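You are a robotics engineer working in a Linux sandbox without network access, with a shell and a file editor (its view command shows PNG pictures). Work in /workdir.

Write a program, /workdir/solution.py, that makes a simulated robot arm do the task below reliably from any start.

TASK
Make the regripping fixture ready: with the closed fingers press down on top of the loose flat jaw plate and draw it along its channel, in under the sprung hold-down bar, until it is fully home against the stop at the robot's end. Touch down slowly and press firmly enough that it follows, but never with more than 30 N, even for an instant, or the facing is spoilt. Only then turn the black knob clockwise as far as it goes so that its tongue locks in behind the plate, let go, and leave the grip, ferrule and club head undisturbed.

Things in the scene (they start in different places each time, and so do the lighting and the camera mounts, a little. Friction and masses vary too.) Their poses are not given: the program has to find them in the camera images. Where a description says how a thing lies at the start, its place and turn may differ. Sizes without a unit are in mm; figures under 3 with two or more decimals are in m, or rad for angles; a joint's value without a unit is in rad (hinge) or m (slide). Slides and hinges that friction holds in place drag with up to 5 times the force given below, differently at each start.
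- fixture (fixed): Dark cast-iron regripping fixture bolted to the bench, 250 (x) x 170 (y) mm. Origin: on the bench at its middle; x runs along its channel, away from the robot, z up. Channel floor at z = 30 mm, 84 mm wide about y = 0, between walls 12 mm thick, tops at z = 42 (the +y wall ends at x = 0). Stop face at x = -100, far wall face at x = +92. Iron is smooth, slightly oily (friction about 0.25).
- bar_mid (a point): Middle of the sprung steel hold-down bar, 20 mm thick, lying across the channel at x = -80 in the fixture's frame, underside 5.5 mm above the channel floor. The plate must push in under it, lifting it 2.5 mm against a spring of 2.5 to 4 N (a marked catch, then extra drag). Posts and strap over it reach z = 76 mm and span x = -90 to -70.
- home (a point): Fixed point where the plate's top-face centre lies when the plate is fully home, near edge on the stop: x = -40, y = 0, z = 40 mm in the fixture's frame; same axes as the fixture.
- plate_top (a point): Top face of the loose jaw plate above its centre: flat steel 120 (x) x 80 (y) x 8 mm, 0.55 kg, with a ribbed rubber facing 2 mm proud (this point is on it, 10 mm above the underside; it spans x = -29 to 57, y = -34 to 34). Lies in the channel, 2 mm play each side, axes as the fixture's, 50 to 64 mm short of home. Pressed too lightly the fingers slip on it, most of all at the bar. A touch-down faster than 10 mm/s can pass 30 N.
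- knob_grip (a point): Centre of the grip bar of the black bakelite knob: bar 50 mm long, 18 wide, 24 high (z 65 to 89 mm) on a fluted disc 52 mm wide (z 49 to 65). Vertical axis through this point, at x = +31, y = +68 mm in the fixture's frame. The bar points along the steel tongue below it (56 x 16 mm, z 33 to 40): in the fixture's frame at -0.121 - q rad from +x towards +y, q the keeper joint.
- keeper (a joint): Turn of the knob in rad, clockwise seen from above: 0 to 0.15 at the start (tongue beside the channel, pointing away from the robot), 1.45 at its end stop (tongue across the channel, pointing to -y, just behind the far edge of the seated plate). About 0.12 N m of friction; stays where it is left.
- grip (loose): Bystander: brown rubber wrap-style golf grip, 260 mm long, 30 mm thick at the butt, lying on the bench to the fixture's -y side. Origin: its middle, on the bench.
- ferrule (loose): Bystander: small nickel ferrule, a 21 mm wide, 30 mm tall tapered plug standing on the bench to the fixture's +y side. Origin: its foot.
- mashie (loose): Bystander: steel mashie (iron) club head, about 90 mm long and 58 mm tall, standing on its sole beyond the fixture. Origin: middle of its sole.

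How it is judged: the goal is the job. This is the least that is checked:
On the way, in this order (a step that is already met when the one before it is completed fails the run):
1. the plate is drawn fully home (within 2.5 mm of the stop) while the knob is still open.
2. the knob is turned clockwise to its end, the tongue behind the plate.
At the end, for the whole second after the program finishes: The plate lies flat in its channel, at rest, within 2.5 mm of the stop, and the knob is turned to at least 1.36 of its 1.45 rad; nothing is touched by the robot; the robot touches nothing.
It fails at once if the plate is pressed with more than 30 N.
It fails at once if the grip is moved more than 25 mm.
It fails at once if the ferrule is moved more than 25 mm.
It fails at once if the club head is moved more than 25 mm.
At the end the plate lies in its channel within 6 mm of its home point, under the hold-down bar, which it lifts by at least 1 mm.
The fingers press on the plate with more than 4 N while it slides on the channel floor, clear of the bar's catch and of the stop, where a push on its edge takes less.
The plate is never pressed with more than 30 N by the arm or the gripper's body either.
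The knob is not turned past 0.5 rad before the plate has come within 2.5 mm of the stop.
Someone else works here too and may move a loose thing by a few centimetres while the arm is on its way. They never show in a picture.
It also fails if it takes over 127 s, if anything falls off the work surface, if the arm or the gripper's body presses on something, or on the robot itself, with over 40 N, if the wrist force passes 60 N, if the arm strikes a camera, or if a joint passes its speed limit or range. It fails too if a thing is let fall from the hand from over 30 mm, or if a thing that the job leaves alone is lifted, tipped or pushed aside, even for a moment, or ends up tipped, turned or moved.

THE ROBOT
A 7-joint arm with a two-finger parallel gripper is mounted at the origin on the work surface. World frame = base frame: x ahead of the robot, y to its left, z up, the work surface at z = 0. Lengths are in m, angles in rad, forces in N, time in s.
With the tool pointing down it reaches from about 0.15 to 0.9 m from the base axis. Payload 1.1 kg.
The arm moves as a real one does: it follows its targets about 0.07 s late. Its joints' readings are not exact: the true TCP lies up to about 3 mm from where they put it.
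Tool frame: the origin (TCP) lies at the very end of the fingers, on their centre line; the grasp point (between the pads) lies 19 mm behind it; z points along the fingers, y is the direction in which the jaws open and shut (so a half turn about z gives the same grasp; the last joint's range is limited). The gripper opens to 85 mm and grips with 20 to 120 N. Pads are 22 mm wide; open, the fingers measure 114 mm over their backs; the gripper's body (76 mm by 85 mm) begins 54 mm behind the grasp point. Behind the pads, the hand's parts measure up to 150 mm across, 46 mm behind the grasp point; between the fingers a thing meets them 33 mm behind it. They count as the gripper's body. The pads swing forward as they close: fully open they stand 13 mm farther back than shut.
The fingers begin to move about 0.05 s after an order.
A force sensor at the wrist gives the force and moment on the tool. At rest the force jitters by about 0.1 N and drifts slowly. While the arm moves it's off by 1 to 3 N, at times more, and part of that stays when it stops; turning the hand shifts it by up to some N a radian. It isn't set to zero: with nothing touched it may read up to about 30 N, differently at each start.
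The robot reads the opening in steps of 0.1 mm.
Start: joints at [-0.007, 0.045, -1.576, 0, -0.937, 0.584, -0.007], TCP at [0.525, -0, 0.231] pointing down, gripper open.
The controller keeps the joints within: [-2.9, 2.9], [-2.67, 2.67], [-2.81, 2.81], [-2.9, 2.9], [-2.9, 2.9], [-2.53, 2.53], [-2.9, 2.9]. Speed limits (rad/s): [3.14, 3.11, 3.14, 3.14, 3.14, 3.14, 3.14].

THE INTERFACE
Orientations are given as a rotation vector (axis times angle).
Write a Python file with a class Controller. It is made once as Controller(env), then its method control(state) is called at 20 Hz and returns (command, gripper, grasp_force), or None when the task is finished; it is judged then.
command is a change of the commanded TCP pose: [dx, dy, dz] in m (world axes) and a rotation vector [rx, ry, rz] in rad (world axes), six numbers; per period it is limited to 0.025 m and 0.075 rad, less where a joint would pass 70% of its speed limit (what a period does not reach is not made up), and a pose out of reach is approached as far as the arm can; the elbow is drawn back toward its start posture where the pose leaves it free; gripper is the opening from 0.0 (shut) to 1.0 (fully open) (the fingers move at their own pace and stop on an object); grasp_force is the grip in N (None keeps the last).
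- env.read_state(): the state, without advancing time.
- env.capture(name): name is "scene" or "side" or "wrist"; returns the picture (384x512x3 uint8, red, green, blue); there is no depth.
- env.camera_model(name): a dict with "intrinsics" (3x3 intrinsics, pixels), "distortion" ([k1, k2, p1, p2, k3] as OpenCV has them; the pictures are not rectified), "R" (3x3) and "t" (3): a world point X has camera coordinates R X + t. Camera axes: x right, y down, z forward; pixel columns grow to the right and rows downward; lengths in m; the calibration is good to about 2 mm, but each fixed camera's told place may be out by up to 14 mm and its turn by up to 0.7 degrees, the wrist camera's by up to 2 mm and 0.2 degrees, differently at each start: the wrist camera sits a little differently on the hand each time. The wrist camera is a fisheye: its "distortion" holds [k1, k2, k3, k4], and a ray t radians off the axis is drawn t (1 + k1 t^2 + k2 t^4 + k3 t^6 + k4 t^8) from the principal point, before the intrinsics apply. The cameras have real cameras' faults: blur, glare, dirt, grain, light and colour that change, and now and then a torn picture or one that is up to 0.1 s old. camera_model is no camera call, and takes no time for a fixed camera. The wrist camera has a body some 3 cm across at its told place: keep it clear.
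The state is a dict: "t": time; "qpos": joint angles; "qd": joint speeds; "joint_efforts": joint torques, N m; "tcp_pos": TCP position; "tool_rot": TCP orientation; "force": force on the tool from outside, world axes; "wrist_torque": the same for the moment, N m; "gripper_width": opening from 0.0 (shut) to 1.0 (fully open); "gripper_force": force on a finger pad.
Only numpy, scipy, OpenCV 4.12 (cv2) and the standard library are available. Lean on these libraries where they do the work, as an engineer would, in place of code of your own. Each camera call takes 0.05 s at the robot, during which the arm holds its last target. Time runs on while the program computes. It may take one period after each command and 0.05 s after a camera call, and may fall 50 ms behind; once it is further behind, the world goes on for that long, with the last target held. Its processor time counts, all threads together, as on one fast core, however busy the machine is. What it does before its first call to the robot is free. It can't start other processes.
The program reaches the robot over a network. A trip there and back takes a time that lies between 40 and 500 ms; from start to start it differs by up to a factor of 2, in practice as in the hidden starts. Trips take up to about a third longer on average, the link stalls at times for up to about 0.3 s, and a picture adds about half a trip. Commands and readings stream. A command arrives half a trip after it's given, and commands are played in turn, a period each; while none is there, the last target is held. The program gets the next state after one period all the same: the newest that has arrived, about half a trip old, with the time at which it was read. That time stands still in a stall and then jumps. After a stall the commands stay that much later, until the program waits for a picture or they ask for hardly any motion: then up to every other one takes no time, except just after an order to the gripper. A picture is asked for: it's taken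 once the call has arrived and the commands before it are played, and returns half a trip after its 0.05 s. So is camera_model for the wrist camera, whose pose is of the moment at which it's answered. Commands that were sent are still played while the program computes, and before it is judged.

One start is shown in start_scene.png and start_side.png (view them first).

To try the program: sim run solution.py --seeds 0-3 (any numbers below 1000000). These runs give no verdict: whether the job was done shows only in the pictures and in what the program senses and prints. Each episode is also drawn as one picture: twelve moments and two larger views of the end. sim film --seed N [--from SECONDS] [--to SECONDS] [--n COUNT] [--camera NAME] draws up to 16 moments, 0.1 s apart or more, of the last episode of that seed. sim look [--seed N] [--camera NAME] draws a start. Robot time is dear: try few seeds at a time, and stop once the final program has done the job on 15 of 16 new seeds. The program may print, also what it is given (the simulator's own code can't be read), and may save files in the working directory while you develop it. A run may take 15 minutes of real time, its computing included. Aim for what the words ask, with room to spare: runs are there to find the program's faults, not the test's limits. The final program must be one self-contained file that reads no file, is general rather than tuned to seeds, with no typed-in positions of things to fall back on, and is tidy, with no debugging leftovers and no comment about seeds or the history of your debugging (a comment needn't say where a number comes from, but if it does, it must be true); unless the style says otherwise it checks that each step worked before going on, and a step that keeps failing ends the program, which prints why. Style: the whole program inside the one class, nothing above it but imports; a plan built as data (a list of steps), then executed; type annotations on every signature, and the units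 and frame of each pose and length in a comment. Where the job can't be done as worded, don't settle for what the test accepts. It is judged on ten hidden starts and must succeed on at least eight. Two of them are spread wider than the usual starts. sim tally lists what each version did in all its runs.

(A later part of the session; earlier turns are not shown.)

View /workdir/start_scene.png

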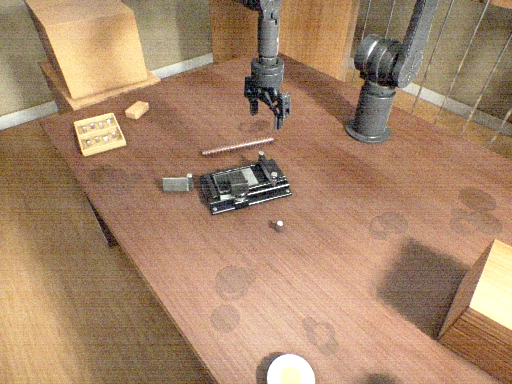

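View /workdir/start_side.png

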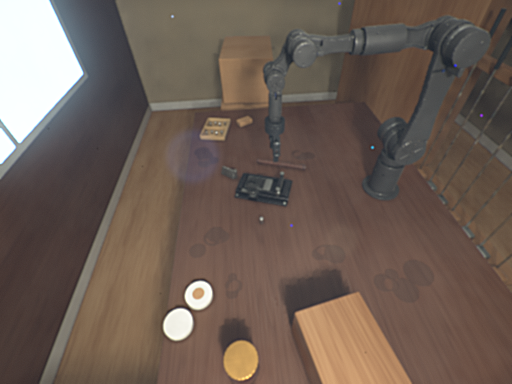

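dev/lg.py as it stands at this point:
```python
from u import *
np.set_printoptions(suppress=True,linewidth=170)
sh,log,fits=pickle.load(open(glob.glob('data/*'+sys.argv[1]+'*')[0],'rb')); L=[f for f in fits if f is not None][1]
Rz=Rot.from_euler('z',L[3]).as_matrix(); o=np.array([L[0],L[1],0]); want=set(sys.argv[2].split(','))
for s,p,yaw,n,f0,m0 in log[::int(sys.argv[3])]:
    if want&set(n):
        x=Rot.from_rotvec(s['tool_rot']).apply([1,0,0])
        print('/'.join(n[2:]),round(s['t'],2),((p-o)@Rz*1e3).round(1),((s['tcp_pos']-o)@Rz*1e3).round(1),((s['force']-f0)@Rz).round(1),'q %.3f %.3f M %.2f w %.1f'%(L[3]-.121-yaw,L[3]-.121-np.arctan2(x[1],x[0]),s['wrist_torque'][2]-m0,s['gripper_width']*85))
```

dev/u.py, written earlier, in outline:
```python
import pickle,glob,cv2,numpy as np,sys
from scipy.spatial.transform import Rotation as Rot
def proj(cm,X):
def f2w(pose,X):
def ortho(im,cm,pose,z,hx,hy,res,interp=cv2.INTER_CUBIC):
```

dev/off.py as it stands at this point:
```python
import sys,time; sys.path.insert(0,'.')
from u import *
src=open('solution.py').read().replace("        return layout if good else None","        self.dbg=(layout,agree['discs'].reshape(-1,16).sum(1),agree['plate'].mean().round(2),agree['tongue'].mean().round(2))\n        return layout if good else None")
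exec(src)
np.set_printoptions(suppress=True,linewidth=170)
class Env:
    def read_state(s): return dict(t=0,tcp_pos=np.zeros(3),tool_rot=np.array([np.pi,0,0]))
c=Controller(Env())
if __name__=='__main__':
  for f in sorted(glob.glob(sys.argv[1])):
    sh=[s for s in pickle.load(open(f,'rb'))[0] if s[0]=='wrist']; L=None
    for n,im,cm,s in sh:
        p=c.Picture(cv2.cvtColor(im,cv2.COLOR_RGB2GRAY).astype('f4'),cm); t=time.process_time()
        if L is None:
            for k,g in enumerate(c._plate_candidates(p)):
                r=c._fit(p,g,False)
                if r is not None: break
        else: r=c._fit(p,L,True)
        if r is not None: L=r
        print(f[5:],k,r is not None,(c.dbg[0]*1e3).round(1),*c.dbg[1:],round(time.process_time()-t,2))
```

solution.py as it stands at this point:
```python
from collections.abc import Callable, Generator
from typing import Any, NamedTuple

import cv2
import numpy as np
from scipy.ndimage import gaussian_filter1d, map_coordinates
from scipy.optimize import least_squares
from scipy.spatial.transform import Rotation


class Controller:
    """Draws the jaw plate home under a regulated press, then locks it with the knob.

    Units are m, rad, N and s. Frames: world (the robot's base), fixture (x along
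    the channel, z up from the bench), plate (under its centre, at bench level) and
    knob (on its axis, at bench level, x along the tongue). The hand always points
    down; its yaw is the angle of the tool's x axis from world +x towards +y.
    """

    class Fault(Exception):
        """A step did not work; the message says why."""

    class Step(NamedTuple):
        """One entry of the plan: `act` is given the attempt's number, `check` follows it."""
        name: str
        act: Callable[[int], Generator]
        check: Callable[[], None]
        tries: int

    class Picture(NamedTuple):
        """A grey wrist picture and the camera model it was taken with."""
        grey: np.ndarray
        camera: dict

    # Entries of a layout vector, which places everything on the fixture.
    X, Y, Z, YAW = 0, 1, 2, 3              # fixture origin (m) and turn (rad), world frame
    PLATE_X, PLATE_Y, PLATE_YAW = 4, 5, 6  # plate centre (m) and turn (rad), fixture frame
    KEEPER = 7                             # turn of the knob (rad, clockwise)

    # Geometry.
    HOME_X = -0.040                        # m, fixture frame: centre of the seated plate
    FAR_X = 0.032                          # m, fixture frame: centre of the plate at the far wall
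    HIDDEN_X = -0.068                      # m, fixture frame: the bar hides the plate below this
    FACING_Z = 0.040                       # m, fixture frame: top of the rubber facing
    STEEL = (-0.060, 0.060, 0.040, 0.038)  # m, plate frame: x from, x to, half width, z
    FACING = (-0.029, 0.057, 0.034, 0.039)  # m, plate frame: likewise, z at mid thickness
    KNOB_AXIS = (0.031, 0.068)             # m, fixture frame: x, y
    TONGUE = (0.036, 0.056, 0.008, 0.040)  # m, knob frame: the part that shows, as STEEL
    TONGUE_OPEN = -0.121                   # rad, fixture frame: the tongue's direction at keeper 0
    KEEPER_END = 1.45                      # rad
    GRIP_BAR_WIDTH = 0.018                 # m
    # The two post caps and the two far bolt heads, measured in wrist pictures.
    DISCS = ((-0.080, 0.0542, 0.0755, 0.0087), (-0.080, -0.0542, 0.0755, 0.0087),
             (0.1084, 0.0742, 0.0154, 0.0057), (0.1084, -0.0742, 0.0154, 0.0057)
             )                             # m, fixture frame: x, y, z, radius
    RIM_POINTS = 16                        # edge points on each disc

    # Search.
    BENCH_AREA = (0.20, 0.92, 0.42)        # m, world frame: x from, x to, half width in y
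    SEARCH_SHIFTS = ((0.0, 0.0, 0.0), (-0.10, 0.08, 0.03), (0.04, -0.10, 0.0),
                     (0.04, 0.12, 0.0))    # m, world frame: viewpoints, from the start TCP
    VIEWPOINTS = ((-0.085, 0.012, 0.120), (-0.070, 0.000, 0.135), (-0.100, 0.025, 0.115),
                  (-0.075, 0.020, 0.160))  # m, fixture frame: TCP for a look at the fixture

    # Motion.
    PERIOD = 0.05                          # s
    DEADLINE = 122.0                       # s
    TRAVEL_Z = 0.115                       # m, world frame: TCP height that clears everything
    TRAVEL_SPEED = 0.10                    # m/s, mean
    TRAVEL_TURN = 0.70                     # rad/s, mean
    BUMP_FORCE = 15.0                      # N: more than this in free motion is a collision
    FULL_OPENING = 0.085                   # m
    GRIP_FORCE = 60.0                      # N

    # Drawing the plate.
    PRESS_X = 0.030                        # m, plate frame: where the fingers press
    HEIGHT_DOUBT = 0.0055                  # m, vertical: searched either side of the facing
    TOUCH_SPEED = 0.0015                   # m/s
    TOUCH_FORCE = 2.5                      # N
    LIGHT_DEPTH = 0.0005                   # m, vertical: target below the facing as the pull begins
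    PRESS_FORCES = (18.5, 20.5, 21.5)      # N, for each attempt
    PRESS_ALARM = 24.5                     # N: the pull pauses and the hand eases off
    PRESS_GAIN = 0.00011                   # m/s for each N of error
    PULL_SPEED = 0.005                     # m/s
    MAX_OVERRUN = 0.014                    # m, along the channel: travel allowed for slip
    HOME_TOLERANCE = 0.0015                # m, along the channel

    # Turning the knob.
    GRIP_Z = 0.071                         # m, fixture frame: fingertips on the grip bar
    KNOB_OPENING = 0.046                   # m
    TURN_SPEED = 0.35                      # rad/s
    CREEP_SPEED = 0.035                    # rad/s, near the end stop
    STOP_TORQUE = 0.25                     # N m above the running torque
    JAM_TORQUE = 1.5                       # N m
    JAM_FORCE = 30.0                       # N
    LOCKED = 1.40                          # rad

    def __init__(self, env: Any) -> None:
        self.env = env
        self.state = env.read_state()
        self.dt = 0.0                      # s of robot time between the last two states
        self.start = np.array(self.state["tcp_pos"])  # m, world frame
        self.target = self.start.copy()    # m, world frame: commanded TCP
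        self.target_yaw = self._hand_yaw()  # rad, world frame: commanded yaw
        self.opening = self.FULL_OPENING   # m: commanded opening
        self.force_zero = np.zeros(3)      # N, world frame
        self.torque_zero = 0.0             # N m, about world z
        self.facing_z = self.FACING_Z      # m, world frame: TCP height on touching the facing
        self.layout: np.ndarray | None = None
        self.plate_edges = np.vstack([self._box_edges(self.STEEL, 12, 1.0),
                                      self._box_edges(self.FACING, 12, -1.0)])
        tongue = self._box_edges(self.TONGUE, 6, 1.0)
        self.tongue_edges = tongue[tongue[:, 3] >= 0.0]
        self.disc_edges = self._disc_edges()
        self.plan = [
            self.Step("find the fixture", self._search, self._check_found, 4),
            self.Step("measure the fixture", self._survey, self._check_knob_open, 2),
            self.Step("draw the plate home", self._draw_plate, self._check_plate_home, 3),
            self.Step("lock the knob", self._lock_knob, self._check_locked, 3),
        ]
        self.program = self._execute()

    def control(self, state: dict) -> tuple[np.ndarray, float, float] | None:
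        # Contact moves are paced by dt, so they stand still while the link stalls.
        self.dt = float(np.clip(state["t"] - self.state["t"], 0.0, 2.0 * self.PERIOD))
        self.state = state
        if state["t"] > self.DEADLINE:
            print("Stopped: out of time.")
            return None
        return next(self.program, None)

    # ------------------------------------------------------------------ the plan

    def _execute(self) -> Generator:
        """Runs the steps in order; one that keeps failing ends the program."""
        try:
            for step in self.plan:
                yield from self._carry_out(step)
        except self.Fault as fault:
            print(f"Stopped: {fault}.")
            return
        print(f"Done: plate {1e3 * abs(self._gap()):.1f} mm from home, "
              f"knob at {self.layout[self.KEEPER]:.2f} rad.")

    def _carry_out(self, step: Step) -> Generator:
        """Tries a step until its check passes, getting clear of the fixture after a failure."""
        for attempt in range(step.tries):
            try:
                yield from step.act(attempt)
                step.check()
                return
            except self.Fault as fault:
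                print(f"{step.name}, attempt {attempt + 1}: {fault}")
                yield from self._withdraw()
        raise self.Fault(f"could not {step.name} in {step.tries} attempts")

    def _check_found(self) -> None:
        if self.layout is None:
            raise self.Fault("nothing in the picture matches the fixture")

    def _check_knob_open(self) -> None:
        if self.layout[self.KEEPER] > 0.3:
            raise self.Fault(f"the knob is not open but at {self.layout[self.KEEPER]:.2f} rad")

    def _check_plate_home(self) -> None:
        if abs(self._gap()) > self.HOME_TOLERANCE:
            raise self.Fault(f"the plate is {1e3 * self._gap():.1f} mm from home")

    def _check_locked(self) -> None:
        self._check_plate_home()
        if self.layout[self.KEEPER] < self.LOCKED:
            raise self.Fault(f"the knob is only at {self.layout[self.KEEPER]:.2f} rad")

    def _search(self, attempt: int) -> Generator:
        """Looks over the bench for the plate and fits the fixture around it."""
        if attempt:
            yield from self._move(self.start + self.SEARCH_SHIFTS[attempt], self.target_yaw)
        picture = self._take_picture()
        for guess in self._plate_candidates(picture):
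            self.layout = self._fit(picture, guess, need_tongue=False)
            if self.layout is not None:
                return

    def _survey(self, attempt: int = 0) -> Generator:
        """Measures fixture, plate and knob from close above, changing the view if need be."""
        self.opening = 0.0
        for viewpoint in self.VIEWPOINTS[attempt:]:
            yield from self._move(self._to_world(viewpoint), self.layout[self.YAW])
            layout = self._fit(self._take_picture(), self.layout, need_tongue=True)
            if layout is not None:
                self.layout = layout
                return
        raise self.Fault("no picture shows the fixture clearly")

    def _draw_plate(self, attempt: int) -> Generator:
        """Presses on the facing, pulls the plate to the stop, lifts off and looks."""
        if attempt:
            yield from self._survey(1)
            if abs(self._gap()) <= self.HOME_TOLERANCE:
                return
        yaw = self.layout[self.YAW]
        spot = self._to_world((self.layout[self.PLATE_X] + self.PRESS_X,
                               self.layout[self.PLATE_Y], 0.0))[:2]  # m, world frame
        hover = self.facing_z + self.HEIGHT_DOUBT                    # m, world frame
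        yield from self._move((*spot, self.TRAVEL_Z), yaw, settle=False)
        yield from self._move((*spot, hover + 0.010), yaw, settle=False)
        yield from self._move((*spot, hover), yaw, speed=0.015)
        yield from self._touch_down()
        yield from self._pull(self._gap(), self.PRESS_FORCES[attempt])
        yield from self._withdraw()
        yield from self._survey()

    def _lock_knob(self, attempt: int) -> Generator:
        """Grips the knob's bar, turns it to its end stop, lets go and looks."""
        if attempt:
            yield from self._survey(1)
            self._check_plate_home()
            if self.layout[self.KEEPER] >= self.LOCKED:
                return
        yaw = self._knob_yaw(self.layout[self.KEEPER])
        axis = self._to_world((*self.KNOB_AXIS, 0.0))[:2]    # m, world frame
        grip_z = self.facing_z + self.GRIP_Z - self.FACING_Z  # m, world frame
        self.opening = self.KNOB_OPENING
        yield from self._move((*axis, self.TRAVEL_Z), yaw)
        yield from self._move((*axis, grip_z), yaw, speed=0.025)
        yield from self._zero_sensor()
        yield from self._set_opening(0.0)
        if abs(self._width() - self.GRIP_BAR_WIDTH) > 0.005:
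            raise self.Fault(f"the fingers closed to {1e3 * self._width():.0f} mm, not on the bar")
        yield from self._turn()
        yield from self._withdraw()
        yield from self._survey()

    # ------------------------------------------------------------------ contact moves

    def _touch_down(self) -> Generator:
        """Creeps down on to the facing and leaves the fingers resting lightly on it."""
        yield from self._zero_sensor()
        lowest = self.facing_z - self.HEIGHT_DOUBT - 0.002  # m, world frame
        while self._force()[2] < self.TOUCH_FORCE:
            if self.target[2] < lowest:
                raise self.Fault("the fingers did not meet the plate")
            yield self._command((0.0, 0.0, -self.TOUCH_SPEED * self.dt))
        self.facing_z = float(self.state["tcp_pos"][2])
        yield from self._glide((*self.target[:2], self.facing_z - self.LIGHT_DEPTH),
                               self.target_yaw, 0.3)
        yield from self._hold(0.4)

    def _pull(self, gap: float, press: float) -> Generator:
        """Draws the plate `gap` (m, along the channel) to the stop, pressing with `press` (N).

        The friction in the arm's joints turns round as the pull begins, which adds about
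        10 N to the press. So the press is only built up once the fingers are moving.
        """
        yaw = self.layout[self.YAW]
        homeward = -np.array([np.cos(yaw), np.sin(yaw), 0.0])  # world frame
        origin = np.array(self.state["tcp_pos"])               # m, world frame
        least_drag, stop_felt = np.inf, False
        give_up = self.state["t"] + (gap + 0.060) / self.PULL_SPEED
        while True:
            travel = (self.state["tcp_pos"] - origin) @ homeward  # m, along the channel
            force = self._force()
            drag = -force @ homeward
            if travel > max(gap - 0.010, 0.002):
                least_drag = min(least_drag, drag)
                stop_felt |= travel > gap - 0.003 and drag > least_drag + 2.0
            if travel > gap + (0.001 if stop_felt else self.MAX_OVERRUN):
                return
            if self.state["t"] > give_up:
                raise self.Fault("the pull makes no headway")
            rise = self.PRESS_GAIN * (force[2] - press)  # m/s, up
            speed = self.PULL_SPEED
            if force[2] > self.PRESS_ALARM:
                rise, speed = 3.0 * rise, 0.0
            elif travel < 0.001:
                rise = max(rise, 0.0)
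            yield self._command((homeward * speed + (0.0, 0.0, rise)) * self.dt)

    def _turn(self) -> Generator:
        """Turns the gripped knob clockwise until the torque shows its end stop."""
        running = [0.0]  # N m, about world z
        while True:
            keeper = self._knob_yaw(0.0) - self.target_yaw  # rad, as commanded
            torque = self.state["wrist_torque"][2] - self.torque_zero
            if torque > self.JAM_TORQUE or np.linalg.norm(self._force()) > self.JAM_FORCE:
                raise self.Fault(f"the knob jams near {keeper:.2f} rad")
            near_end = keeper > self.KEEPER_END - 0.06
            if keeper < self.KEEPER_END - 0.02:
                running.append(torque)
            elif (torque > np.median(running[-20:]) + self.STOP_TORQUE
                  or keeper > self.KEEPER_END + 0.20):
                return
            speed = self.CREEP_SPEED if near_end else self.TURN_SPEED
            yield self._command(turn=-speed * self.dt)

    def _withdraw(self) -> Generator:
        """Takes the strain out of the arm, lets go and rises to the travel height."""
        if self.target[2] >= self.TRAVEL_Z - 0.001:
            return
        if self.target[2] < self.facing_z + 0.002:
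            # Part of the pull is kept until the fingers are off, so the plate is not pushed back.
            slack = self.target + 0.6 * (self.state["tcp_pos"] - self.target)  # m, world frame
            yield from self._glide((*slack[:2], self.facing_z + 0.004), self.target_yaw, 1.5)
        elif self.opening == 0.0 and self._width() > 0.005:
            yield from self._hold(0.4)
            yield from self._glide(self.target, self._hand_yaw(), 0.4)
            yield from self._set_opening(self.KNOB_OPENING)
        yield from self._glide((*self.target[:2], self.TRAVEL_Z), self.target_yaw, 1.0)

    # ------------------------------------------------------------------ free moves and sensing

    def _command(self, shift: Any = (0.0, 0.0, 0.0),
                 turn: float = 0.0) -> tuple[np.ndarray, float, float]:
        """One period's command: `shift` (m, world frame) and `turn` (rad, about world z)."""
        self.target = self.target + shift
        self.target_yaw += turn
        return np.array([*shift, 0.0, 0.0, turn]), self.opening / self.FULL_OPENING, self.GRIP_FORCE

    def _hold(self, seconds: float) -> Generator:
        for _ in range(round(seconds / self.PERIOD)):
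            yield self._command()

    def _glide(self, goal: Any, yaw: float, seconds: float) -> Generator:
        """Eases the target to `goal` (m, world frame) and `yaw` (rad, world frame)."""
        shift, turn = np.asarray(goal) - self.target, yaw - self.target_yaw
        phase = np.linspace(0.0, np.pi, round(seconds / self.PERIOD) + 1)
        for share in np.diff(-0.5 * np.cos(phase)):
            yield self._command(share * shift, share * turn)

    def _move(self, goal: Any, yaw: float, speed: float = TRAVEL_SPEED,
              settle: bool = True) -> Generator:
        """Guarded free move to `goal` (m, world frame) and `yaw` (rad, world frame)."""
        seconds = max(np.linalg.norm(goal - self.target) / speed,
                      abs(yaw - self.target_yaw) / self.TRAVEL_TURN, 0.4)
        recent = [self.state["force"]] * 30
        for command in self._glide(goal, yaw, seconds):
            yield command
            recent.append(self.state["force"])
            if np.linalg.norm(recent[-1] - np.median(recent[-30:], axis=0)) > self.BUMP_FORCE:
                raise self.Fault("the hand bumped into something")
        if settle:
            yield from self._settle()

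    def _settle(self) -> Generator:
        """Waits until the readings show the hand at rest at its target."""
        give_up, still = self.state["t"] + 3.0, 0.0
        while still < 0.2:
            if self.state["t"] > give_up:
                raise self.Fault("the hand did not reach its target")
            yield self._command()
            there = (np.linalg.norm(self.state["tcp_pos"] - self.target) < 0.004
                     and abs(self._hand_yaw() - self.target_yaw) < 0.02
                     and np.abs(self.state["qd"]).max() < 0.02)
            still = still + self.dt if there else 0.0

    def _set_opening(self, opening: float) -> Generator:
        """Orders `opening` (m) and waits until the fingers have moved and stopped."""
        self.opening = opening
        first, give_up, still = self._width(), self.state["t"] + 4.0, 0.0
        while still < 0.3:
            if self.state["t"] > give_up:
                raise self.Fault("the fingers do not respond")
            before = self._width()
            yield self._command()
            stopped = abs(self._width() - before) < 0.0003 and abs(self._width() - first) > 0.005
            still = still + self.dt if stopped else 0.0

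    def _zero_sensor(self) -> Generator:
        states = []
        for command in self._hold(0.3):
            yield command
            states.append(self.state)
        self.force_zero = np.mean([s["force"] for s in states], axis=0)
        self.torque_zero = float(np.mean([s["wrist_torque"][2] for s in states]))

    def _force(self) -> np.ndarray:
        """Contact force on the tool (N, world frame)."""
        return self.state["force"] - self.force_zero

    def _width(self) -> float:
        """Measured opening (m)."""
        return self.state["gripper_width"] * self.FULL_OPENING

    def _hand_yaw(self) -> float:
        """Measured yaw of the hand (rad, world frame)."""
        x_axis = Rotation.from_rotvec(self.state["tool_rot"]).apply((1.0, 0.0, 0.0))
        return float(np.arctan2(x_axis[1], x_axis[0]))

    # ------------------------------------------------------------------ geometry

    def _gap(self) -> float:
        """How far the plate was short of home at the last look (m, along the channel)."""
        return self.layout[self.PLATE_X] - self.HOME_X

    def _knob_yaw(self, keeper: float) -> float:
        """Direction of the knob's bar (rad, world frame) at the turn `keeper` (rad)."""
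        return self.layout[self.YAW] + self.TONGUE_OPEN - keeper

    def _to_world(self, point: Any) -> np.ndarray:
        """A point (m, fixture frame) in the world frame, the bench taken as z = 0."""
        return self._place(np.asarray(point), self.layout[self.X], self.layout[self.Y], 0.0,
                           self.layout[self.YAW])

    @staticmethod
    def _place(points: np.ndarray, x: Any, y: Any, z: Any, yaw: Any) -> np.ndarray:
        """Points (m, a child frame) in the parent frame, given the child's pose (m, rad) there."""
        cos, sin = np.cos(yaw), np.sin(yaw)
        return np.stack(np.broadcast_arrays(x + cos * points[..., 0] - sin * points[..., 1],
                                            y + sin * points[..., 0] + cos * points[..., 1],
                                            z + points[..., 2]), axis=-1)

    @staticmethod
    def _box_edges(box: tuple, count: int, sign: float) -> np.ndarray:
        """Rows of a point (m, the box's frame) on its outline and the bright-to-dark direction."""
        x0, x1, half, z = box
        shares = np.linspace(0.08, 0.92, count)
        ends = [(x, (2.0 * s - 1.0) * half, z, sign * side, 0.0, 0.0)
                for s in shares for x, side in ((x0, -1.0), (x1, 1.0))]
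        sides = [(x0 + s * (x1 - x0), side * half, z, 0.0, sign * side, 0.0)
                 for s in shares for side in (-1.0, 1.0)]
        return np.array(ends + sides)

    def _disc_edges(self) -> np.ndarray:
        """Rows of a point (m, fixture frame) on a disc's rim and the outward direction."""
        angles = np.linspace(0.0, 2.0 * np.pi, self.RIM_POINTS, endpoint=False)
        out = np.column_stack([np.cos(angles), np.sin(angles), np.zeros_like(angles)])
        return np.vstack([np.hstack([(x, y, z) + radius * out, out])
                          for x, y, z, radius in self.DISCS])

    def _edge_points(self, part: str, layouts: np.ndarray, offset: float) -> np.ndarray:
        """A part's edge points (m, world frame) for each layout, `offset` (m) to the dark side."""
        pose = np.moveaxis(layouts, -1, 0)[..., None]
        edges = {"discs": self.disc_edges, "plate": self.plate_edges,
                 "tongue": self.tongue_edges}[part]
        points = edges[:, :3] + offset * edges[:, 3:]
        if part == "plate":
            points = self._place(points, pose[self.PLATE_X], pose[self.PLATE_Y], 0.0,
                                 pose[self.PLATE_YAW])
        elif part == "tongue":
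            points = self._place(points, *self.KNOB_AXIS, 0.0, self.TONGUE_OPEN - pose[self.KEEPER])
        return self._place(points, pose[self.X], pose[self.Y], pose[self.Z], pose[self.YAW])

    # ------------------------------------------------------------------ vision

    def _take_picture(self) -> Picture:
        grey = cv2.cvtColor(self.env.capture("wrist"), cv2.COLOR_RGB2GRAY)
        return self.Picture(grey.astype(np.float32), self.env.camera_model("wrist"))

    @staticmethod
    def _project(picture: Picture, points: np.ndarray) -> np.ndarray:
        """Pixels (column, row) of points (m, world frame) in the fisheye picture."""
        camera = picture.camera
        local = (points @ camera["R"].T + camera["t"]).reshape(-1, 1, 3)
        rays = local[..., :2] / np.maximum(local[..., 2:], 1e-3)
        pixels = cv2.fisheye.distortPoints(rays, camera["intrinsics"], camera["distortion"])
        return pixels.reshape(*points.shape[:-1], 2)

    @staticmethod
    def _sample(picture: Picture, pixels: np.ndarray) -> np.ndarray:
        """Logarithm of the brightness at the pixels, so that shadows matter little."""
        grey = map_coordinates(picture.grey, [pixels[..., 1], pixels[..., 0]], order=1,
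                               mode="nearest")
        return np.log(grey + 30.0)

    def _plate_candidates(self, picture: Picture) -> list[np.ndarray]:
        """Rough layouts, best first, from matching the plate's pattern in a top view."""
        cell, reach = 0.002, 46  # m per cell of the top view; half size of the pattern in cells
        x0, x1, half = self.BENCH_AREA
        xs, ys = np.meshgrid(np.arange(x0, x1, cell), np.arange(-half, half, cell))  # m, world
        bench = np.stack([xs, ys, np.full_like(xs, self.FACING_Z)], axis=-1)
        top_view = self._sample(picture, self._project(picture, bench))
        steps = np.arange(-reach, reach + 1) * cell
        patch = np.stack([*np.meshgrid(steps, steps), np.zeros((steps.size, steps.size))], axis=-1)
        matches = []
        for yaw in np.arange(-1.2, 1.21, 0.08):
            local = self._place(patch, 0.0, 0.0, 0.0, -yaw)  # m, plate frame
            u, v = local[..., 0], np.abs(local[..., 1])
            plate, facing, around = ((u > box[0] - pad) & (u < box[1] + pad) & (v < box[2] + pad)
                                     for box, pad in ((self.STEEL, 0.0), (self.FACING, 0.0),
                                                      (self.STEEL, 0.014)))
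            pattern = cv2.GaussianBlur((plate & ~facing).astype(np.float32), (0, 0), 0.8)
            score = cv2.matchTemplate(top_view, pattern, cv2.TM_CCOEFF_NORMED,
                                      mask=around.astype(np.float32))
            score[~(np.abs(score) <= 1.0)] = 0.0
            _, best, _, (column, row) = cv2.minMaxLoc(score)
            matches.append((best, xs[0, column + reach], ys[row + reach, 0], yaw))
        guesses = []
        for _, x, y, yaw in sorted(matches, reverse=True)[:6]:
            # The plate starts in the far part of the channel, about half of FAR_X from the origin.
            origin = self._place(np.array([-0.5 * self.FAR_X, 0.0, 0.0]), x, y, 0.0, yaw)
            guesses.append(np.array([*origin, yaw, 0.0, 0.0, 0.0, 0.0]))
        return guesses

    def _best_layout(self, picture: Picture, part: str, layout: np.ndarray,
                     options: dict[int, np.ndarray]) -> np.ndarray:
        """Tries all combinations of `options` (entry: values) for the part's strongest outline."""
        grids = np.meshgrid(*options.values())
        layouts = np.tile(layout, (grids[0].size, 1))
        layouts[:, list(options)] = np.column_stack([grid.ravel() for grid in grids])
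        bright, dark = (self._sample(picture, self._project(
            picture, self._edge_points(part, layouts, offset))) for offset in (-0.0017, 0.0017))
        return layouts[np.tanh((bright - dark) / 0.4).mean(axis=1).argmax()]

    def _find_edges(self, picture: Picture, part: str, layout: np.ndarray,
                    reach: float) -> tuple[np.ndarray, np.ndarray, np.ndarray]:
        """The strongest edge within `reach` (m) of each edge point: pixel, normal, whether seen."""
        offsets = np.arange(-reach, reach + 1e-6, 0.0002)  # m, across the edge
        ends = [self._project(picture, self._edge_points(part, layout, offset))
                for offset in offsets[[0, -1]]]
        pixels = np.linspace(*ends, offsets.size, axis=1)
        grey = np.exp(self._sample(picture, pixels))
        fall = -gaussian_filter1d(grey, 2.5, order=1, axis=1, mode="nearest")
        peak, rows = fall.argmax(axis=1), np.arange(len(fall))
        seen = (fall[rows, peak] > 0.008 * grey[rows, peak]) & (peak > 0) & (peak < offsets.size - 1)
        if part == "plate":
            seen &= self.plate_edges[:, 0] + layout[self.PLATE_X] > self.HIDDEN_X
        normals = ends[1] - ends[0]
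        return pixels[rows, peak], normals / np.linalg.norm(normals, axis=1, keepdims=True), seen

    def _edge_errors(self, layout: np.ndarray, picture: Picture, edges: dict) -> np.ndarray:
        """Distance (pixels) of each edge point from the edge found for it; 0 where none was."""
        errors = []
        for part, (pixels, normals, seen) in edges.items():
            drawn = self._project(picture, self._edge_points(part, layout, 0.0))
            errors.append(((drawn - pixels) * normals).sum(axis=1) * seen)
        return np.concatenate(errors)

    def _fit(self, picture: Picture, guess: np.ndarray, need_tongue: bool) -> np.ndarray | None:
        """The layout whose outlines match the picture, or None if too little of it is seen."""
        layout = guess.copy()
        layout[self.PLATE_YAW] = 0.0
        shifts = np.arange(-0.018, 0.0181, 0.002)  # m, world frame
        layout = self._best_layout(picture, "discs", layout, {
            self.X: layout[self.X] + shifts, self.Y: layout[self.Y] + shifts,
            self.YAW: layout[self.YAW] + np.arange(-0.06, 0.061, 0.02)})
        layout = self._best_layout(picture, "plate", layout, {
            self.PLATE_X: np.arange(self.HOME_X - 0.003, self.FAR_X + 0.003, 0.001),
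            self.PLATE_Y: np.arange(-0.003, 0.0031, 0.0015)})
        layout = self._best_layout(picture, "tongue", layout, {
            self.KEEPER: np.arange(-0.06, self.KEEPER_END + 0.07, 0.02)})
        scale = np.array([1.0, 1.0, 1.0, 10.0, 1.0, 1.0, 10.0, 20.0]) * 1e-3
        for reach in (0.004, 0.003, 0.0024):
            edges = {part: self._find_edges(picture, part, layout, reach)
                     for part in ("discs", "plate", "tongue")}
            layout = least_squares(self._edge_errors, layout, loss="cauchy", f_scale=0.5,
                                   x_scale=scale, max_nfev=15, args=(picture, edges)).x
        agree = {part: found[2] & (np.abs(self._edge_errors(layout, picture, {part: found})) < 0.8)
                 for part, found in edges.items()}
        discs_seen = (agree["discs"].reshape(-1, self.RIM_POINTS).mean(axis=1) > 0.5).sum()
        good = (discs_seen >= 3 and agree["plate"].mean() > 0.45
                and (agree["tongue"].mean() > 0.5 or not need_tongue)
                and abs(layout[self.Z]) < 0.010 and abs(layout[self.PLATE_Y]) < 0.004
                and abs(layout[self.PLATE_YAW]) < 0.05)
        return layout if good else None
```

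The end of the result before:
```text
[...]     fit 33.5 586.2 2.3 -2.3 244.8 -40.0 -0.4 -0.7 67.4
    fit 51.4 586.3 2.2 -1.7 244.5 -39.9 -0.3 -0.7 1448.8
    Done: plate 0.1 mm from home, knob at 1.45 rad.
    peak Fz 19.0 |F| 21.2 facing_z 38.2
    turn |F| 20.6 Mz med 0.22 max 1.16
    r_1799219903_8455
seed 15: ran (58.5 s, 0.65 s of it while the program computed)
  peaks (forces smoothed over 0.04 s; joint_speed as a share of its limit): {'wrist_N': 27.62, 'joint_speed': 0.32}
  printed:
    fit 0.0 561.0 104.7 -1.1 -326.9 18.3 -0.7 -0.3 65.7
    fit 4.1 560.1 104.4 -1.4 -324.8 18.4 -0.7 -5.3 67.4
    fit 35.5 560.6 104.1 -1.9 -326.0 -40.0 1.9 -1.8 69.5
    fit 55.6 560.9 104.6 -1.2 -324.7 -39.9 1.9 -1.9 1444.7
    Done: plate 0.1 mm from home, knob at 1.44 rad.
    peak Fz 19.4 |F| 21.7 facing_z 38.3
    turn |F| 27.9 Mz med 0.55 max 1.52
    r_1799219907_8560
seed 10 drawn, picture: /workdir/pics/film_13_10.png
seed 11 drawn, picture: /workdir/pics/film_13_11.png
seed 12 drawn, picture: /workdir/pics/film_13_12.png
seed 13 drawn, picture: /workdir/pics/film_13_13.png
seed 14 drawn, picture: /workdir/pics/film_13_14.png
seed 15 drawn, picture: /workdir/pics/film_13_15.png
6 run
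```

```bash
cd /workdir; python3 dev/lg.py 8560 _set_opening,_turn,_hold 6 | tail -42
cat > dev/st.py <<'E'
from u import *
for f in sorted(glob.glob('data/r_*')):
    sh,log,fits=pickle.load(open(f,'rb')); Ls=[f for f in fits if f is not None]
    if len(Ls)<2: continue
    L=Ls[1]; ax=np.array([np.cos(L[3]),np.sin(L[3]),0])
    P=[l for l in log if '_pull' in l[3]]
    if not P: continue
    tr=np.array([(P[0][0]['tcp_pos']-l[0]['tcp_pos'])@ax for l in P])*1e3; F=np.array([l[0]['force']-l[4] for l in P]); fx=F@ax; fz=F[:,2]; gap=(L[4]+.04)*1e3
    c=(tr>gap-32)&(tr<gap-15); W=np.array([l[0]['force']-l[4] for l in log if {'_draw_plate','_withdraw'}<=set(l[3])][:10])
    print(f[-9:-4],'touch %.1f spike %.1f minFz %.1f catch ratio %.2f at Fz %.1f end ratio %.2f over %.1f'%(fz[0],fz[tr<1].max(),fz[tr>.5].min(),(fx/fz)[c].max(),fz[c].min(),np.median(W@ax/W[:,2]),tr[-1]-gap))
E
python3 dev/st.py
```

```text
_draw_plate/_touch_down/_hold 16.08 [48.4 -0.7 37.8] [48.7 -0.6 38.2] [-2.5 -0.7  9.5] q -0.121 -0.121 M 0.01 w 0.0
_lock_knob/_set_opening 41.74 [31.6 67.9 69.3] [32.  67.9 69.9] [-0.1 -0.  -0.1] q 0.071 0.071 M -0.01 w 46.0
_lock_knob/_set_opening 42.09 [31.6 67.9 69.3] [32.1 68.  69.9] [-0.1  0.3  0. ] q 0.071 0.071 M 0.00 w 46.0
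_lock_knob/_set_opening 42.38 [31.6 67.9 69.3] [32.1 68.  69.9] [-0.1  0.1 -0.3] q 0.071 0.071 M 0.00 w 32.8
_lock_knob/_set_opening 42.58 [31.6 67.9 69.3] [31.9 66.7 70.1] [-2.7 -4.4 20.1] q 0.071 0.071 M 0.08 w 16.5
_lock_knob/_turn 42.96 [31.6 67.9 69.3] [31.9 66.7 70.1] [-2.9 -4.3 20.4] q 0.106 0.071 M 0.08 w 16.5
_lock_knob/_turn 43.27 [31.6 67.9 69.3] [31.9 66.7 70.1] [-2.9 -4.5 20.3] q 0.214 0.071 M 0.06 w 16.5
_lock_knob/_turn 43.54 [31.6 67.9 69.3] [31.9 66.7 70.1] [-2.7 -4.7 20.2] q 0.310 0.084 M 0.56 w 16.5
_lock_knob/_turn 43.83 [31.6 67.9 69.3] [31.8 66.6 70.1] [-3.4 -5.6 21. ] q 0.409 0.189 M 0.57 w 16.5
_lock_knob/_turn 44.16 [31.6 67.9 69.3] [31.8 66.6 70.1] [-3.5 -6.6 21.5] q 0.526 0.300 M 0.56 w 16.5
_lock_knob/_turn 44.43 [31.6 67.9 69.3] [31.8 66.6 70.1] [-3.9 -7.9 21.9] q 0.622 0.382 M 0.57 w 16.5
_lock_knob/_turn 44.76 [31.6 67.9 69.3] [31.8 66.5 70.1] [-3.4 -8.2 22.2] q 0.727 0.497 M 0.56 w 16.5
_lock_knob/_turn 45.05 [31.6 67.9 69.3] [31.8 66.5 70.1] [-3.1 -9.  22.3] q 0.829 0.592 M 0.55 w 16.5
_lock_knob/_turn 45.35 [31.6 67.9 69.3] [31.7 66.5 70.1] [-3.1 -9.4 22.7] q 0.934 0.703 M 0.54 w 16.5
_lock_knob/_turn 45.61 [31.6 67.9 69.3] [31.7 66.4 70.1] [-2.9 -9.4 22.8] q 1.024 0.801 M 0.55 w 16.5
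_lock_knob/_turn 45.98 [31.6 67.9 69.3] [31.7 66.4 70.1] [-3.2 -9.6 23.6] q 1.150 0.917 M 0.54 w 16.5
_lock_knob/_turn 46.23 [31.6 67.9 69.3] [31.6 66.4 70. ] [-3.4 -9.7 23.8] q 1.234 0.989 M 0.57 w 16.5
_lock_knob/_turn 46.59 [31.6 67.9 69.3] [31.6 66.4 70. ] [-3.8 -9.6 24.3] q 1.360 1.131 M 0.53 w 16.5
_lock_knob/_turn 46.83 [31.6 67.9 69.3] [31.6 66.4 70.1] [-4.1 -9.7 24.6] q 1.397 1.206 M 0.55 w 16.5
_lock_knob/_turn 47.15 [31.6 67.9 69.3] [31.5 66.4 70.1] [-4.4 -9.2 25.1] q 1.408 1.325 M 0.56 w 16.5
_lock_knob/_turn 47.43 [31.6 67.9 69.3] [31.5 66.3 70. ] [-4.6 -9.2 25.2] q 1.418 1.391 M 0.55 w 16.5
_lock_knob/_turn 47.75 [31.6 67.9 69.3] [31.5 66.4 70.1] [-4.5 -9.1 25.3] q 1.429 1.404 M 0.54 w 16.5
_lock_knob/_turn 48.07 [31.6 67.9 69.3] [31.5 66.3 70. ] [-5.  -9.2 25.9] q 1.440 1.414 M 0.54 w 16.5
_lock_knob/_turn 48.34 [31.6 67.9 69.3] [31.5 66.3 70. ] [-4.4 -8.7 25. ] q 1.450 1.424 M 0.53 w 16.5
_lock_knob/_turn 48.66 [31.6 67.9 69.3] [31.5 66.3 70.1] [-4.9 -8.9 25.3] q 1.461 1.436 M 0.55 w 16.5
_lock_knob/_turn 48.98 [31.6 67.9 69.3] [31.5 66.3 70.1] [-4.8 -8.7 25.5] q 1.472 1.446 M 0.54 w 16.5
_lock_knob/_turn 49.28 [31.6 67.9 69.3] [31.5 66.3 70. ] [-4.7 -8.6 25.6] q 1.483 1.457 M 0.56 w 16.5
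_lock_knob/_withdraw/_hold 49.5 [31.6 67.9 69.3] [31.4 66.3 70. ] [-4.8 -8.5 25.3] q 1.489 1.464 M 0.84 w 16.5
_lock_knob/_withdraw/_hold 49.87 [31.6 67.9 69.3] [31.4 66.3 70. ] [-4.6 -8.8 25.3] q 1.489 1.474 M 1.29 w 16.6
_lock_knob/_withdraw/_set_opening 50.46 [31.6 67.9 69.3] [31.4 66.3 70. ] [-4.7 -8.6 25.4] q 1.477 1.481 M 1.52 w 16.6
_lock_knob/_withdraw/_set_opening 50.76 [31.6 67.9 69.3] [31.4 66.3 70. ] [-5.1 -8.6 25.1] q 1.477 1.476 M 1.30 w 16.6
_lock_knob/_withdraw/_set_opening 51.08 [31.6 67.9 69.3] [31.8 67.1 69.5] [-0.  -0.6 -0.5] q 1.477 1.477 M -0.02 w 37.2
_lock_knob/_withdraw/_set_opening 51.35 [31.6 67.9 69.3] [31.7 67.2 69.5] [-0.1 -0.5 -0.3] q 1.477 1.477 M -0.02 w 46.0
_5997 touch 8.9 spike 17.7 minFz 11.5 catch ratio 0.69 at Fz 14.3 end ratio 0.92 over 0.8
_5996 touch 8.0 spike 18.9 minFz 12.2 catch ratio 0.73 at Fz 14.6 end ratio 0.90 over 1.0
_7721 touch 6.5 spike 17.7 minFz 11.8 catch ratio 0.76 at Fz 13.8 end ratio 0.75 over 0.9
_7723 touch 7.7 spike 18.2 minFz 11.3 catch ratio 0.87 at Fz 13.7 end ratio 1.05 over 0.9
_7720 touch 6.5 spike 17.3 minFz 10.8 catch ratio 0.68 at Fz 14.3 end ratio 0.87 over 0.9
_7725 touch 7.6 spike 18.4 minFz 12.0 catch ratio 0.96 at Fz 13.7 end ratio 0.91 over 0.9
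_8455 touch 7.4 spike 17.2 minFz 10.8 catch ratio 0.75 at Fz 14.3 end ratio 0.87 over 0.9
_8560 touch 9.8 spike 18.0 minFz 11.5 catch ratio 0.77 at Fz 14.7 end ratio 0.79 over 0.8
```

```bash
cd /workdir; python3 dev/lg.py 7725 _pull 3 | tail -56 | cut -d q -f1
```

```text
_draw_plate/_pull 20.78 [12.2  1.  35.7] [24.6  2.5 38. ] [ 8.  -2.2 16.4] 
_draw_plate/_pull 20.94 [11.4  1.  35.7] [24.   2.5 38. ] [ 8.  -1.9 16.4] 
_draw_plate/_pull 21.13 [10.5  1.  35.7] [23.1  2.5 38. ] [ 8.  -2.1 16.7] 
_draw_plate/_pull 21.25 [ 9.9  1.  35.6] [22.4  2.5 38. ] [ 8.1 -2.  16.7] 
_draw_plate/_pull 21.43 [ 9.   1.  35.6] [21.5  2.5 38. ] [ 7.7 -2.3 17. ] 
_draw_plate/_pull 21.51 [ 8.6  1.  35.6] [21.2  2.5 38. ] [ 8.1 -2.  16.8] 
_draw_plate/_pull 21.51 [ 8.6  1.  35.6] [21.2  2.5 38. ] [ 8.1 -2.  16.8] 
_draw_plate/_pull 21.86 [ 7.6  1.  35.6] [19.7  2.5 38. ] [ 7.9 -2.1 16.9] 
_draw_plate/_pull 22.03 [ 6.8  1.  35.5] [19.7  2.5 38. ] [ 8.8 -2.3 17.2] 
_draw_plate/_pull 22.18 [ 6.1  1.  35.5] [19.   2.5 38. ] [ 8.5 -2.4 17.2] 
_draw_plate/_pull 22.32 [ 5.4  1.  35.5] [18.7  2.5 38. ] [ 8.7 -2.4 17.3] 
_draw_plate/_pull 22.43 [ 4.8  1.  35.5] [18.1  2.5 38. ] [ 8.1 -2.3 17.4] 
_draw_plate/_pull 22.6 [ 3.9  1.  35.5] [17.2  2.5 38. ] [ 8.8 -2.6 16.4] 
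_draw_plate/_pull 22.77 [ 3.1  1.  35.4] [17.1  2.5 38.1] [10.8 -2.2 15.7] 
_draw_plate/_pull 22.94 [ 2.2  1.  35.3] [17.   2.5 38.1] [12.5 -2.  14.5] 
_draw_plate/_pull 23.07 [ 1.6  1.  35.3] [16.7  2.5 38.1] [13.1 -1.9 13.7] 
_draw_plate/_pull 23.21 [ 1.1  1.  35.2] [15.8  2.5 38.1] [11.9 -2.5 14.4] 
_draw_plate/_pull 23.38 [ 0.2  1.  35.2] [14.9  2.5 38.1] [11.9 -2.6 14.7] 
_draw_plate/_pull 23.45 [-0.1  1.  35.1] [14.7  2.5 38.1] [12.1 -2.7 15. ] 
_draw_plate/_pull 23.68 [-1.2  1.  35.1] [14.   2.5 38.1] [11.9 -2.9 15.4] 
_draw_plate/_pull 23.71 [-1.3  1.  35.1] [13.9  2.5 38.1] [11.9 -3.4 15.9] 
_draw_plate/_pull 23.98 [-2.1  1.  35. ] [12.4  2.5 38. ] [11.  -3.3 16.3] 
_draw_plate/_pull 24.13 [-2.9  1.  35. ] [12.2  2.5 38.1] [11.3 -3.5 16.2] 
_draw_plate/_pull 24.28 [-3.6  1.  35. ] [11.2  2.5 38.1] [10.4 -2.6 16.8] 
_draw_plate/_pull 24.43 [-4.3  1.  34.9] [10.6  2.5 38. ] [11.  -3.9 17.1] 
_draw_plate/_pull 24.55 [-4.9  1.  34.9] [ 9.8  2.5 38. ] [10.9 -3.3 17.5] 
_draw_plate/_pull 24.71 [-5.7  1.  34.9] [ 9.1  2.5 38.1] [10.9 -3.5 17.3] 
_draw_plate/_pull 24.87 [-6.5  1.  34.9] [ 8.3  2.5 38.1] [10.7 -3.3 17.6] 
_draw_plate/_pull 25.01 [-7.2  1.  34.9] [ 7.7  2.5 38.1] [10.7 -3.4 17.6] 
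_draw_plate/_pull 25.17 [-8.   1.  34.8] [ 6.9  2.5 38.1] [10.9 -3.7 17.7] 
_draw_plate/_pull 25.32 [-8.8  1.  34.8] [ 6.2  2.5 38.1] [11.2 -3.8 17.8] 
_draw_plate/_pull 25.43 [-9.4  1.  34.8] [ 5.7  2.5 38.1] [11.2 -4.1 18. ] 
_draw_plate/_pull 25.63 [-10.4   1.   34.8] [ 4.7  2.4 38. ] [11.2 -3.9 18.1] 
_draw_plate/_pull 25.76 [-11.    1.   34.8] [ 4.1  2.4 38.1] [11.  -3.8 18.2] 
_draw_plate/_pull 25.88 [-11.6   1.   34.8] [ 3.4  2.4 38.1] [11.1 -3.8 18.1] 
_draw_plate/_pull 26.08 [-12.6   1.   34.8] [ 2.3  2.4 38.1] [10.8 -3.8 17.8] 
_draw_plate/_pull 26.24 [-13.4   1.   34.8] [ 1.6  2.4 38.1] [11.1 -3.9 17.8] 
_draw_plate/_pull 26.38 [-14.    1.   34.8] [ 1.1  2.4 38.1] [10.8 -3.8 18.4] 
_draw_plate/_pull 26.51 [-14.7   1.   34.8] [ 0.5  2.4 38.1] [11.5 -4.  18.5] 
_draw_plate/_pull 26.66 [-15.4   1.   34.8] [-0.4  2.4 38.1] [11.2 -4.1 18.3] 
_draw_plate/_pull 26.83 [-16.3   1.   34.8] [-1.3  2.4 38.1] [10.9 -4.1 18.4] 
_draw_plate/_pull 26.89 [-16.6   1.   34.8] [-1.5  2.4 38.1] [11.  -4.1 18.3] 
_draw_plate/_pull 27.11 [-17.4   1.   34.8] [-2.6  2.4 38.1] [11.1 -3.9 18.7] 
_draw_plate/_pull 27.25 [-18.1   1.   34.8] [-3.1  2.4 38.1] [11.8 -4.1 18.5] 
_draw_plate/_pull 27.43 [-18.9   1.   34.8] [-3.8  2.4 38.1] [11.3 -4.  18.8] 
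_draw_plate/_pull 27.55 [-19.6   1.   34.8] [-4.2  2.4 38.1] [11.5 -4.5 18.6] 
_draw_plate/_pull 27.69 [-20.3   1.   34.8] [-5.1  2.4 38.1] [11.4 -4.2 18.6] 
_draw_plate/_pull 27.89 [-21.3   1.   34.8] [-6.1  2.4 38.1] [11.6 -4.1 18.4] 
_draw_plate/_pull 28.03 [-22.    1.   34.8] [-6.7  2.4 38.1] [11.5 -4.4 18.5] 
_draw_plate/_pull 28.16 [-22.6   1.   34.8] [-7.3  2.4 38.1] [11.2 -4.5 18.6] 
_draw_plate/_pull 28.32 [-23.4   1.   34.8] [-8.3  2.4 38.1] [11.6 -4.4 18.6] 
_draw_plate/_pull 28.48 [-24.2   1.   34.8] [-9.1  2.4 38.1] [11.3 -4.8 18.7] 
_draw_plate/_pull 28.63 [-25.    1.   34.8] [-9.3  2.4 38.1] [12.6 -4.3 17.6] 
_draw_plate/_pull 28.78 [-25.7   1.   34.7] [-9.4  2.4 38.1] [14.4 -4.5 15.8] 
_draw_plate/_pull 28.93 [-26.5   1.   34.7] [-9.6  2.4 38.1] [13.5 -3.1 17.1] 
_draw_plate/_pull 29.05 [-27.1   1.   34.7] [-10.3   2.6  38.2] [16.  -3.4 15.2]
```

```bash
cd /workdir; python3 - <<'E'
s=open('solution.py').read()
def rep(a,b):
    global s
    assert s.count(a)==1,a
    s=s.replace(a,b)
rep("(18.5, 20.5, 21.5)","(19.5, 21.0, 22.0)")
rep("PRESS_ALARM = 24.5","PRESS_ALARM = 25.0")
rep("PRESS_GAIN = 0.00011","PRESS_GAIN = 0.00013")
rep("JAM_FORCE = 30.0","JAM_FORCE = 42.0")
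rep("    GRIP_FORCE = 60.0                      # N\n","    GRIP_FORCE = 50.0                      # N\n    YIELD_GAIN = 0.00008                   # m/s for each N of unwanted contact force\n")
rep("  # world frame\n        origin","  # world frame\n        across = np.cross((0.0, 0.0, 1.0), homeward)           # world frame\n        origin")
rep("            yield self._command((homeward * speed + (0.0, 0.0, rise)) * self.dt)",
"            aside = self.YIELD_GAIN * (force @ across)  # m/s: keeps the plate from rubbing a wall\n            yield self._command((homeward * speed + across * aside + (0.0, 0.0, rise)) * self.dt)")
rep("            yield self._command(turn=-speed * self.dt)","            yield self._command(self.YIELD_GAIN * self._force() * self.dt, -speed * self.dt)")
rep('"""Turns the gripped knob clockwise until the torque shows its end stop."""','"""Turns the gripped knob clockwise, yielding to its axle, until the end stop is felt."""')
open('solution.py','w').write(s)
E
cat solution.py dev/tail.py > dev/logged.py
cat solution.py dev/tail.py - > dev/fault.py <<'E'
_B2=Controller
class Controller(_B2):
    PRESS_FORCES=(6.0,21.0,22.0)
    n_turn=0; n_pic=0
    def _take_picture(self):
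        p=super()._take_picture(); self.n_pic+=1
        if self.n_pic in (1,3): p=self.Picture(p.grey[::-1].copy()*0+np.random.rand(384,512).astype('f4')*255,p.camera)
        return p
    def _pull(self,gap,press):
        yield from super()._pull(gap if press>10 else gap-.03,press)
    def _turn(self):
        self.n_turn+=1
        for i,c in enumerate(super()._turn()):
            yield c
            if self.n_turn==1 and i>35: raise self.Fault('injected')
E
sim run dev/fault.py --seeds 13; sim run dev/logged.py --seeds 15
```

```text
seed 13: ran (20.53 s, 1.28 s of it while the program computed)
  peaks (forces smoothed over 0.04 s; joint_speed as a share of its limit): {'wrist_N': 1.12, 'joint_speed': 0.14}
  printed:
    fit 0.0 None
    fit 0.0 None
    fit 0.0 743.6 261.5 0.1 -651.8 22.3 0.0 28.1 830.2
    fit 5.7 None
    fit 7.8 None
    fit 9.9 None
    fit 11.8 None
    measure the fixture, attempt 1: no picture shows the fixture clearly
    fit 13.9 None
    fit 15.9 None
    fit 18.0 None
    measure the fixture, attempt 2: no picture shows the fixture clearly
    Stopped: could not measure the fixture in 2 attempts.
    r_1799219965_13110
seed 13 drawn, picture: /workdir/pics/film_14_13.png
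1 run
seed 15: ran (58.62 s, 0.69 s of it while the program computed)
  peaks (forces smoothed over 0.04 s; joint_speed as a share of its limit): {'wrist_N': 27.62, 'joint_speed': 0.32}
  printed:
    fit 0.0 561.0 104.7 -1.1 -326.9 18.3 -0.7 -0.3 65.7
    fit 4.3 560.4 104.4 -1.2 -324.5 18.4 -0.7 -5.6 68.5
    fit 35.7 560.7 104.0 -1.9 -325.9 -40.1 1.8 0.8 68.5
    fit 55.7 560.8 104.7 -1.3 -324.3 -39.7 1.8 -0.8 1444.6
    Done: plate 0.3 mm from home, knob at 1.44 rad.
    peak Fz 20.5 |F| 22.4 facing_z 38.3
    turn |F| 31.2 Mz med 0.55 max 1.52
    r_1799220004_14112
seed 15 drawn, picture: /workdir/pics/film_15_15.png
1 run
```

```bash
cd /workdir; python3 dev/lg.py 14112 _set_opening,_turn 3 | cut -d/ -f2- | sed -n '3,16p;17~4p'
python3 - <<'E'
s=open('solution.py').read()
def rep(a,b):
    global s
    assert s.count(a)==1,a
    s=s.replace(a,b)
rep('''        bright, dark = (self._sample(picture, self._project(
            picture, self._edge_points(part, layouts, offset))) for offset in (-0.0017, 0.0017))
        return layouts[np.tanh((bright - dark) / 0.4).mean(axis=1).argmax()]
''','''        return layouts[self._contrast(picture, part, layouts).argmax()]
''')
rep('''    def _best_layout(''','''    def _contrast(self, picture: Picture, part: str, layouts: np.ndarray) -> np.ndarray:
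        """How well the part's outline parts bright from dark in each layout, from -1 to 1."""
        bright, dark = (self._sample(picture, self._project(
            picture, self._edge_points(part, layouts, offset))) for offset in (-0.0017, 0.0017))
        return np.tanh((bright - dark) / 0.4).mean(axis=-1)

    def _best_layout(''')
open('solution.py','w').write(s)
E
cat > dev/off2.py <<'E'
from off import *
def sc(p,L): return np.round([c._contrast(p,k,L) for k in('discs','plate','tongue')],2)
for f in sorted(glob.glob('data/[rp]*')):
    D=pickle.load(open(f,'rb')); sh=[s for s in D[0] if s[0]=='wrist']; L=None; out=[]
    if '13110' in f: continue
    for n,im,cm,s in sh:
        p=c.Picture(cv2.cvtColor(im,cv2.COLOR_RGB2GRAY).astype('f4'),cm)
        r=c._fit(p,c._plate_candidates(p)[0] if L is None else L,L is not None)
        if r is not None: L=r; out.append(sc(p,r))
    print(f[-9:],*out)
cm=sh[0][2]
for k in range(4):
    g=np.random.rand(384,512).astype('f4')*255
    if k>1: g=np.clip((cv2.GaussianBlur(g,(0,0),1)-128)*2+128,0,255)
    p=c.Picture(g,cm); o=[]
    for G in c._plate_candidates(p): r=c._fit(p,G,False); o.append(sc(p,c.dbg[0]))
    print('noise',np.max(o,0))
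E
python3 dev/off2.py
```

```text
_set_opening 42.42 [31.5 67.7 69.3] [32.  67.8 69.9] [ 0.   0.  -0.1] q 0.070 0.070 M 0.01 w 46.0
_set_opening 42.47 [31.5 67.7 69.3] [32.  67.8 69.9] [-0.  -0.  -0.2] q 0.070 0.070 M -0.00 w 46.0
_set_opening 42.73 [31.5 67.7 69.3] [32.  67.8 69.9] [ 0.1  0.1 -0.1] q 0.070 0.070 M -0.01 w 31.6
_set_opening 42.85 [31.5 67.7 69.3] [31.8 66.5 70.1] [-1.9 -4.4 20.2] q 0.070 0.070 M 0.04 w 16.8
_set_opening 43.0 [31.5 67.7 69.3] [31.8 66.5 70.1] [-1.7 -4.7 18.4] q 0.070 0.070 M 0.03 w 16.8
_turn 43.17 [31.5 67.6 69.3] [31.8 66.5 70.1] [-1.7 -4.6 18.4] q 0.087 0.070 M 0.05 w 16.8
_turn 43.31 [31.5 67.6 69.5] [31.8 66.5 70.1] [-1.6 -4.4 18.2] q 0.134 0.070 M 0.05 w 16.8
_turn 43.48 [31.4 67.5 69.8] [31.8 66.5 70.1] [-2.  -4.6 18.3] q 0.192 0.070 M 0.03 w 16.8
_turn 43.57 [31.4 67.5 69.9] [31.8 66.5 70.1] [-2.1 -4.8 18.3] q 0.224 0.070 M 0.03 w 16.8
_turn 43.72 [31.4 67.4 70.1] [31.8 66.5 70.1] [-2.  -4.6 18.6] q 0.277 0.078 M 0.57 w 16.8
_turn 43.89 [31.4 67.4 70.4] [31.8 66.5 70.1] [-2.1 -5.  18.7] q 0.338 0.131 M 0.56 w 16.8
_turn 44.05 [31.3 67.3 70.6] [31.8 66.5 70.1] [-1.9 -6.  18.8] q 0.394 0.185 M 0.58 w 16.8
_turn 44.23 [31.3 67.2 70.9] [31.8 66.4 70.1] [-2.3 -6.5 19.1] q 0.458 0.226 M 0.56 w 16.8
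_turn 44.33 [31.3 67.2 71. ] [31.7 66.4 70.1] [-2.3 -7.1 19.4] q 0.490 0.256 M 0.57 w 16.8
_turn 44.48 [31.3 67.1 71.3] [31.8 66.4 70.1] [-2.1 -7.4 19.7] q 0.542 0.311 M 0.55 w 16.8
_turn 45.09 [31.2 66.7 72.2] [31.7 66.3 70.1] [-0.2 -8.2 19.6] q 0.749 0.526 M 0.57 w 16.8
_turn 45.65 [31.2 66.4 72.9] [31.6 66.2 70.1] [-0.  -5.6 12.5] q 0.945 0.719 M 0.56 w 16.8
_turn 46.27 [31.2 66.1 73.4] [31.5 66.1 70.2] [ 0.3 -4.4  7.4] q 1.155 0.907 M 0.55 w 16.8
_turn 46.87 [31.2 66.  73.7] [31.4 66.  70.2] [ 0.2 -3.   5.3] q 1.362 1.122 M 0.53 w 16.8
_turn 47.52 [31.2 65.8 73.8] [31.3 66.  70.2] [-0.2 -1.9  3. ] q 1.416 1.354 M 0.54 w 16.8
_turn 48.11 [31.4 65.9 73.1] [31.2 66.  70.3] [  6.2   2.8 -25.2] q 1.437 1.414 M 0.56 w 16.7
_turn 48.7 [31.7 66.  71.9] [31.2 66.  70.3] [  5.5   2.3 -25.1] q 1.458 1.435 M 0.54 w 16.7
_turn 49.32 [31.9 66.1 70.7] [31.2 66.  70.3] [  4.6   1.9 -22.9] q 1.479 1.456 M 0.55 w 16.7
_withdraw/_set_opening 50.62 [32.  66.2 70.3] [31.2 65.9 70.4] [  1.    4.  -26.4] q 1.481 1.487 M 1.51 w 16.7
_withdraw/_set_opening 51.27 [32.  66.2 70.3] [34.5 66.8 74.1] [ 0.2 -0.3  0.2] q 1.481 1.486 M -0.02 w 45.9
_1000.pkl [0.88 0.9  0.94] [0.88 0.9  0.89] [0.83 0.89 0.86]
_1001.pkl [0.89 0.95 0.97] [0.84 0.95 0.96] [0.83 0.96 0.93]
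_1003.pkl [0.88 0.84 0.85] [0.86 0.83 0.7 ]
_3887.pkl [0.86 0.96 0.96] [0.88 0.94 0.98] [0.69 0.95 0.98] [0.91 0.72 0.98]
_3888.pkl [0.92 0.96 0.98] [0.91 0.95 0.97] [0.66 0.96 0.98] [0.91 0.68 0.98]
_5997.pkl [0.89 0.95 0.97] [0.88 0.94 0.96] [0.9  0.78 0.98] [0.89 0.79 0.97]
_5996.pkl [0.88 0.9  0.94] [0.81 0.91 0.95] [0.8  0.7  0.95] [0.8  0.71 0.98]
_7721.pkl [0.95 0.95 0.97] [0.9  0.96 0.99] [0.9  0.73 0.99] [0.9  0.75 0.99]
_7723.pkl [0.95 0.95 0.98] [0.91 0.96 0.98] [0.91 0.81 0.98] [0.9  0.82 0.98]
_7720.pkl [0.91 0.94 0.98] [0.88 0.95 0.97] [0.87 0.82 0.97] [0.87 0.79 0.99]
_7725.pkl [0.77 0.91 0.55] [0.88 0.97 0.91] [0.89 0.82 0.9 ] [0.87 0.83 0.98]
_8455.pkl [0.94 0.95 0.96] [0.86 0.94 0.9 ] [0.87 0.82 0.9 ] [0.86 0.82 0.99]
_8560.pkl [0.78 0.93 0.75] [0.79 0.95 0.71] [0.79 0.87 0.69] [0.81 0.87 0.98]
14112.pkl [0.78 0.93 0.75] [0.8  0.95 0.71] [0.8  0.86 0.69] [0.81 0.88 0.98]
noise [0.41 0.24 0.44]
noise [0.43 0.31 0.48]
noise [0.38 0.17 0.5 ]
noise [0.39 0.2  0.37]
```

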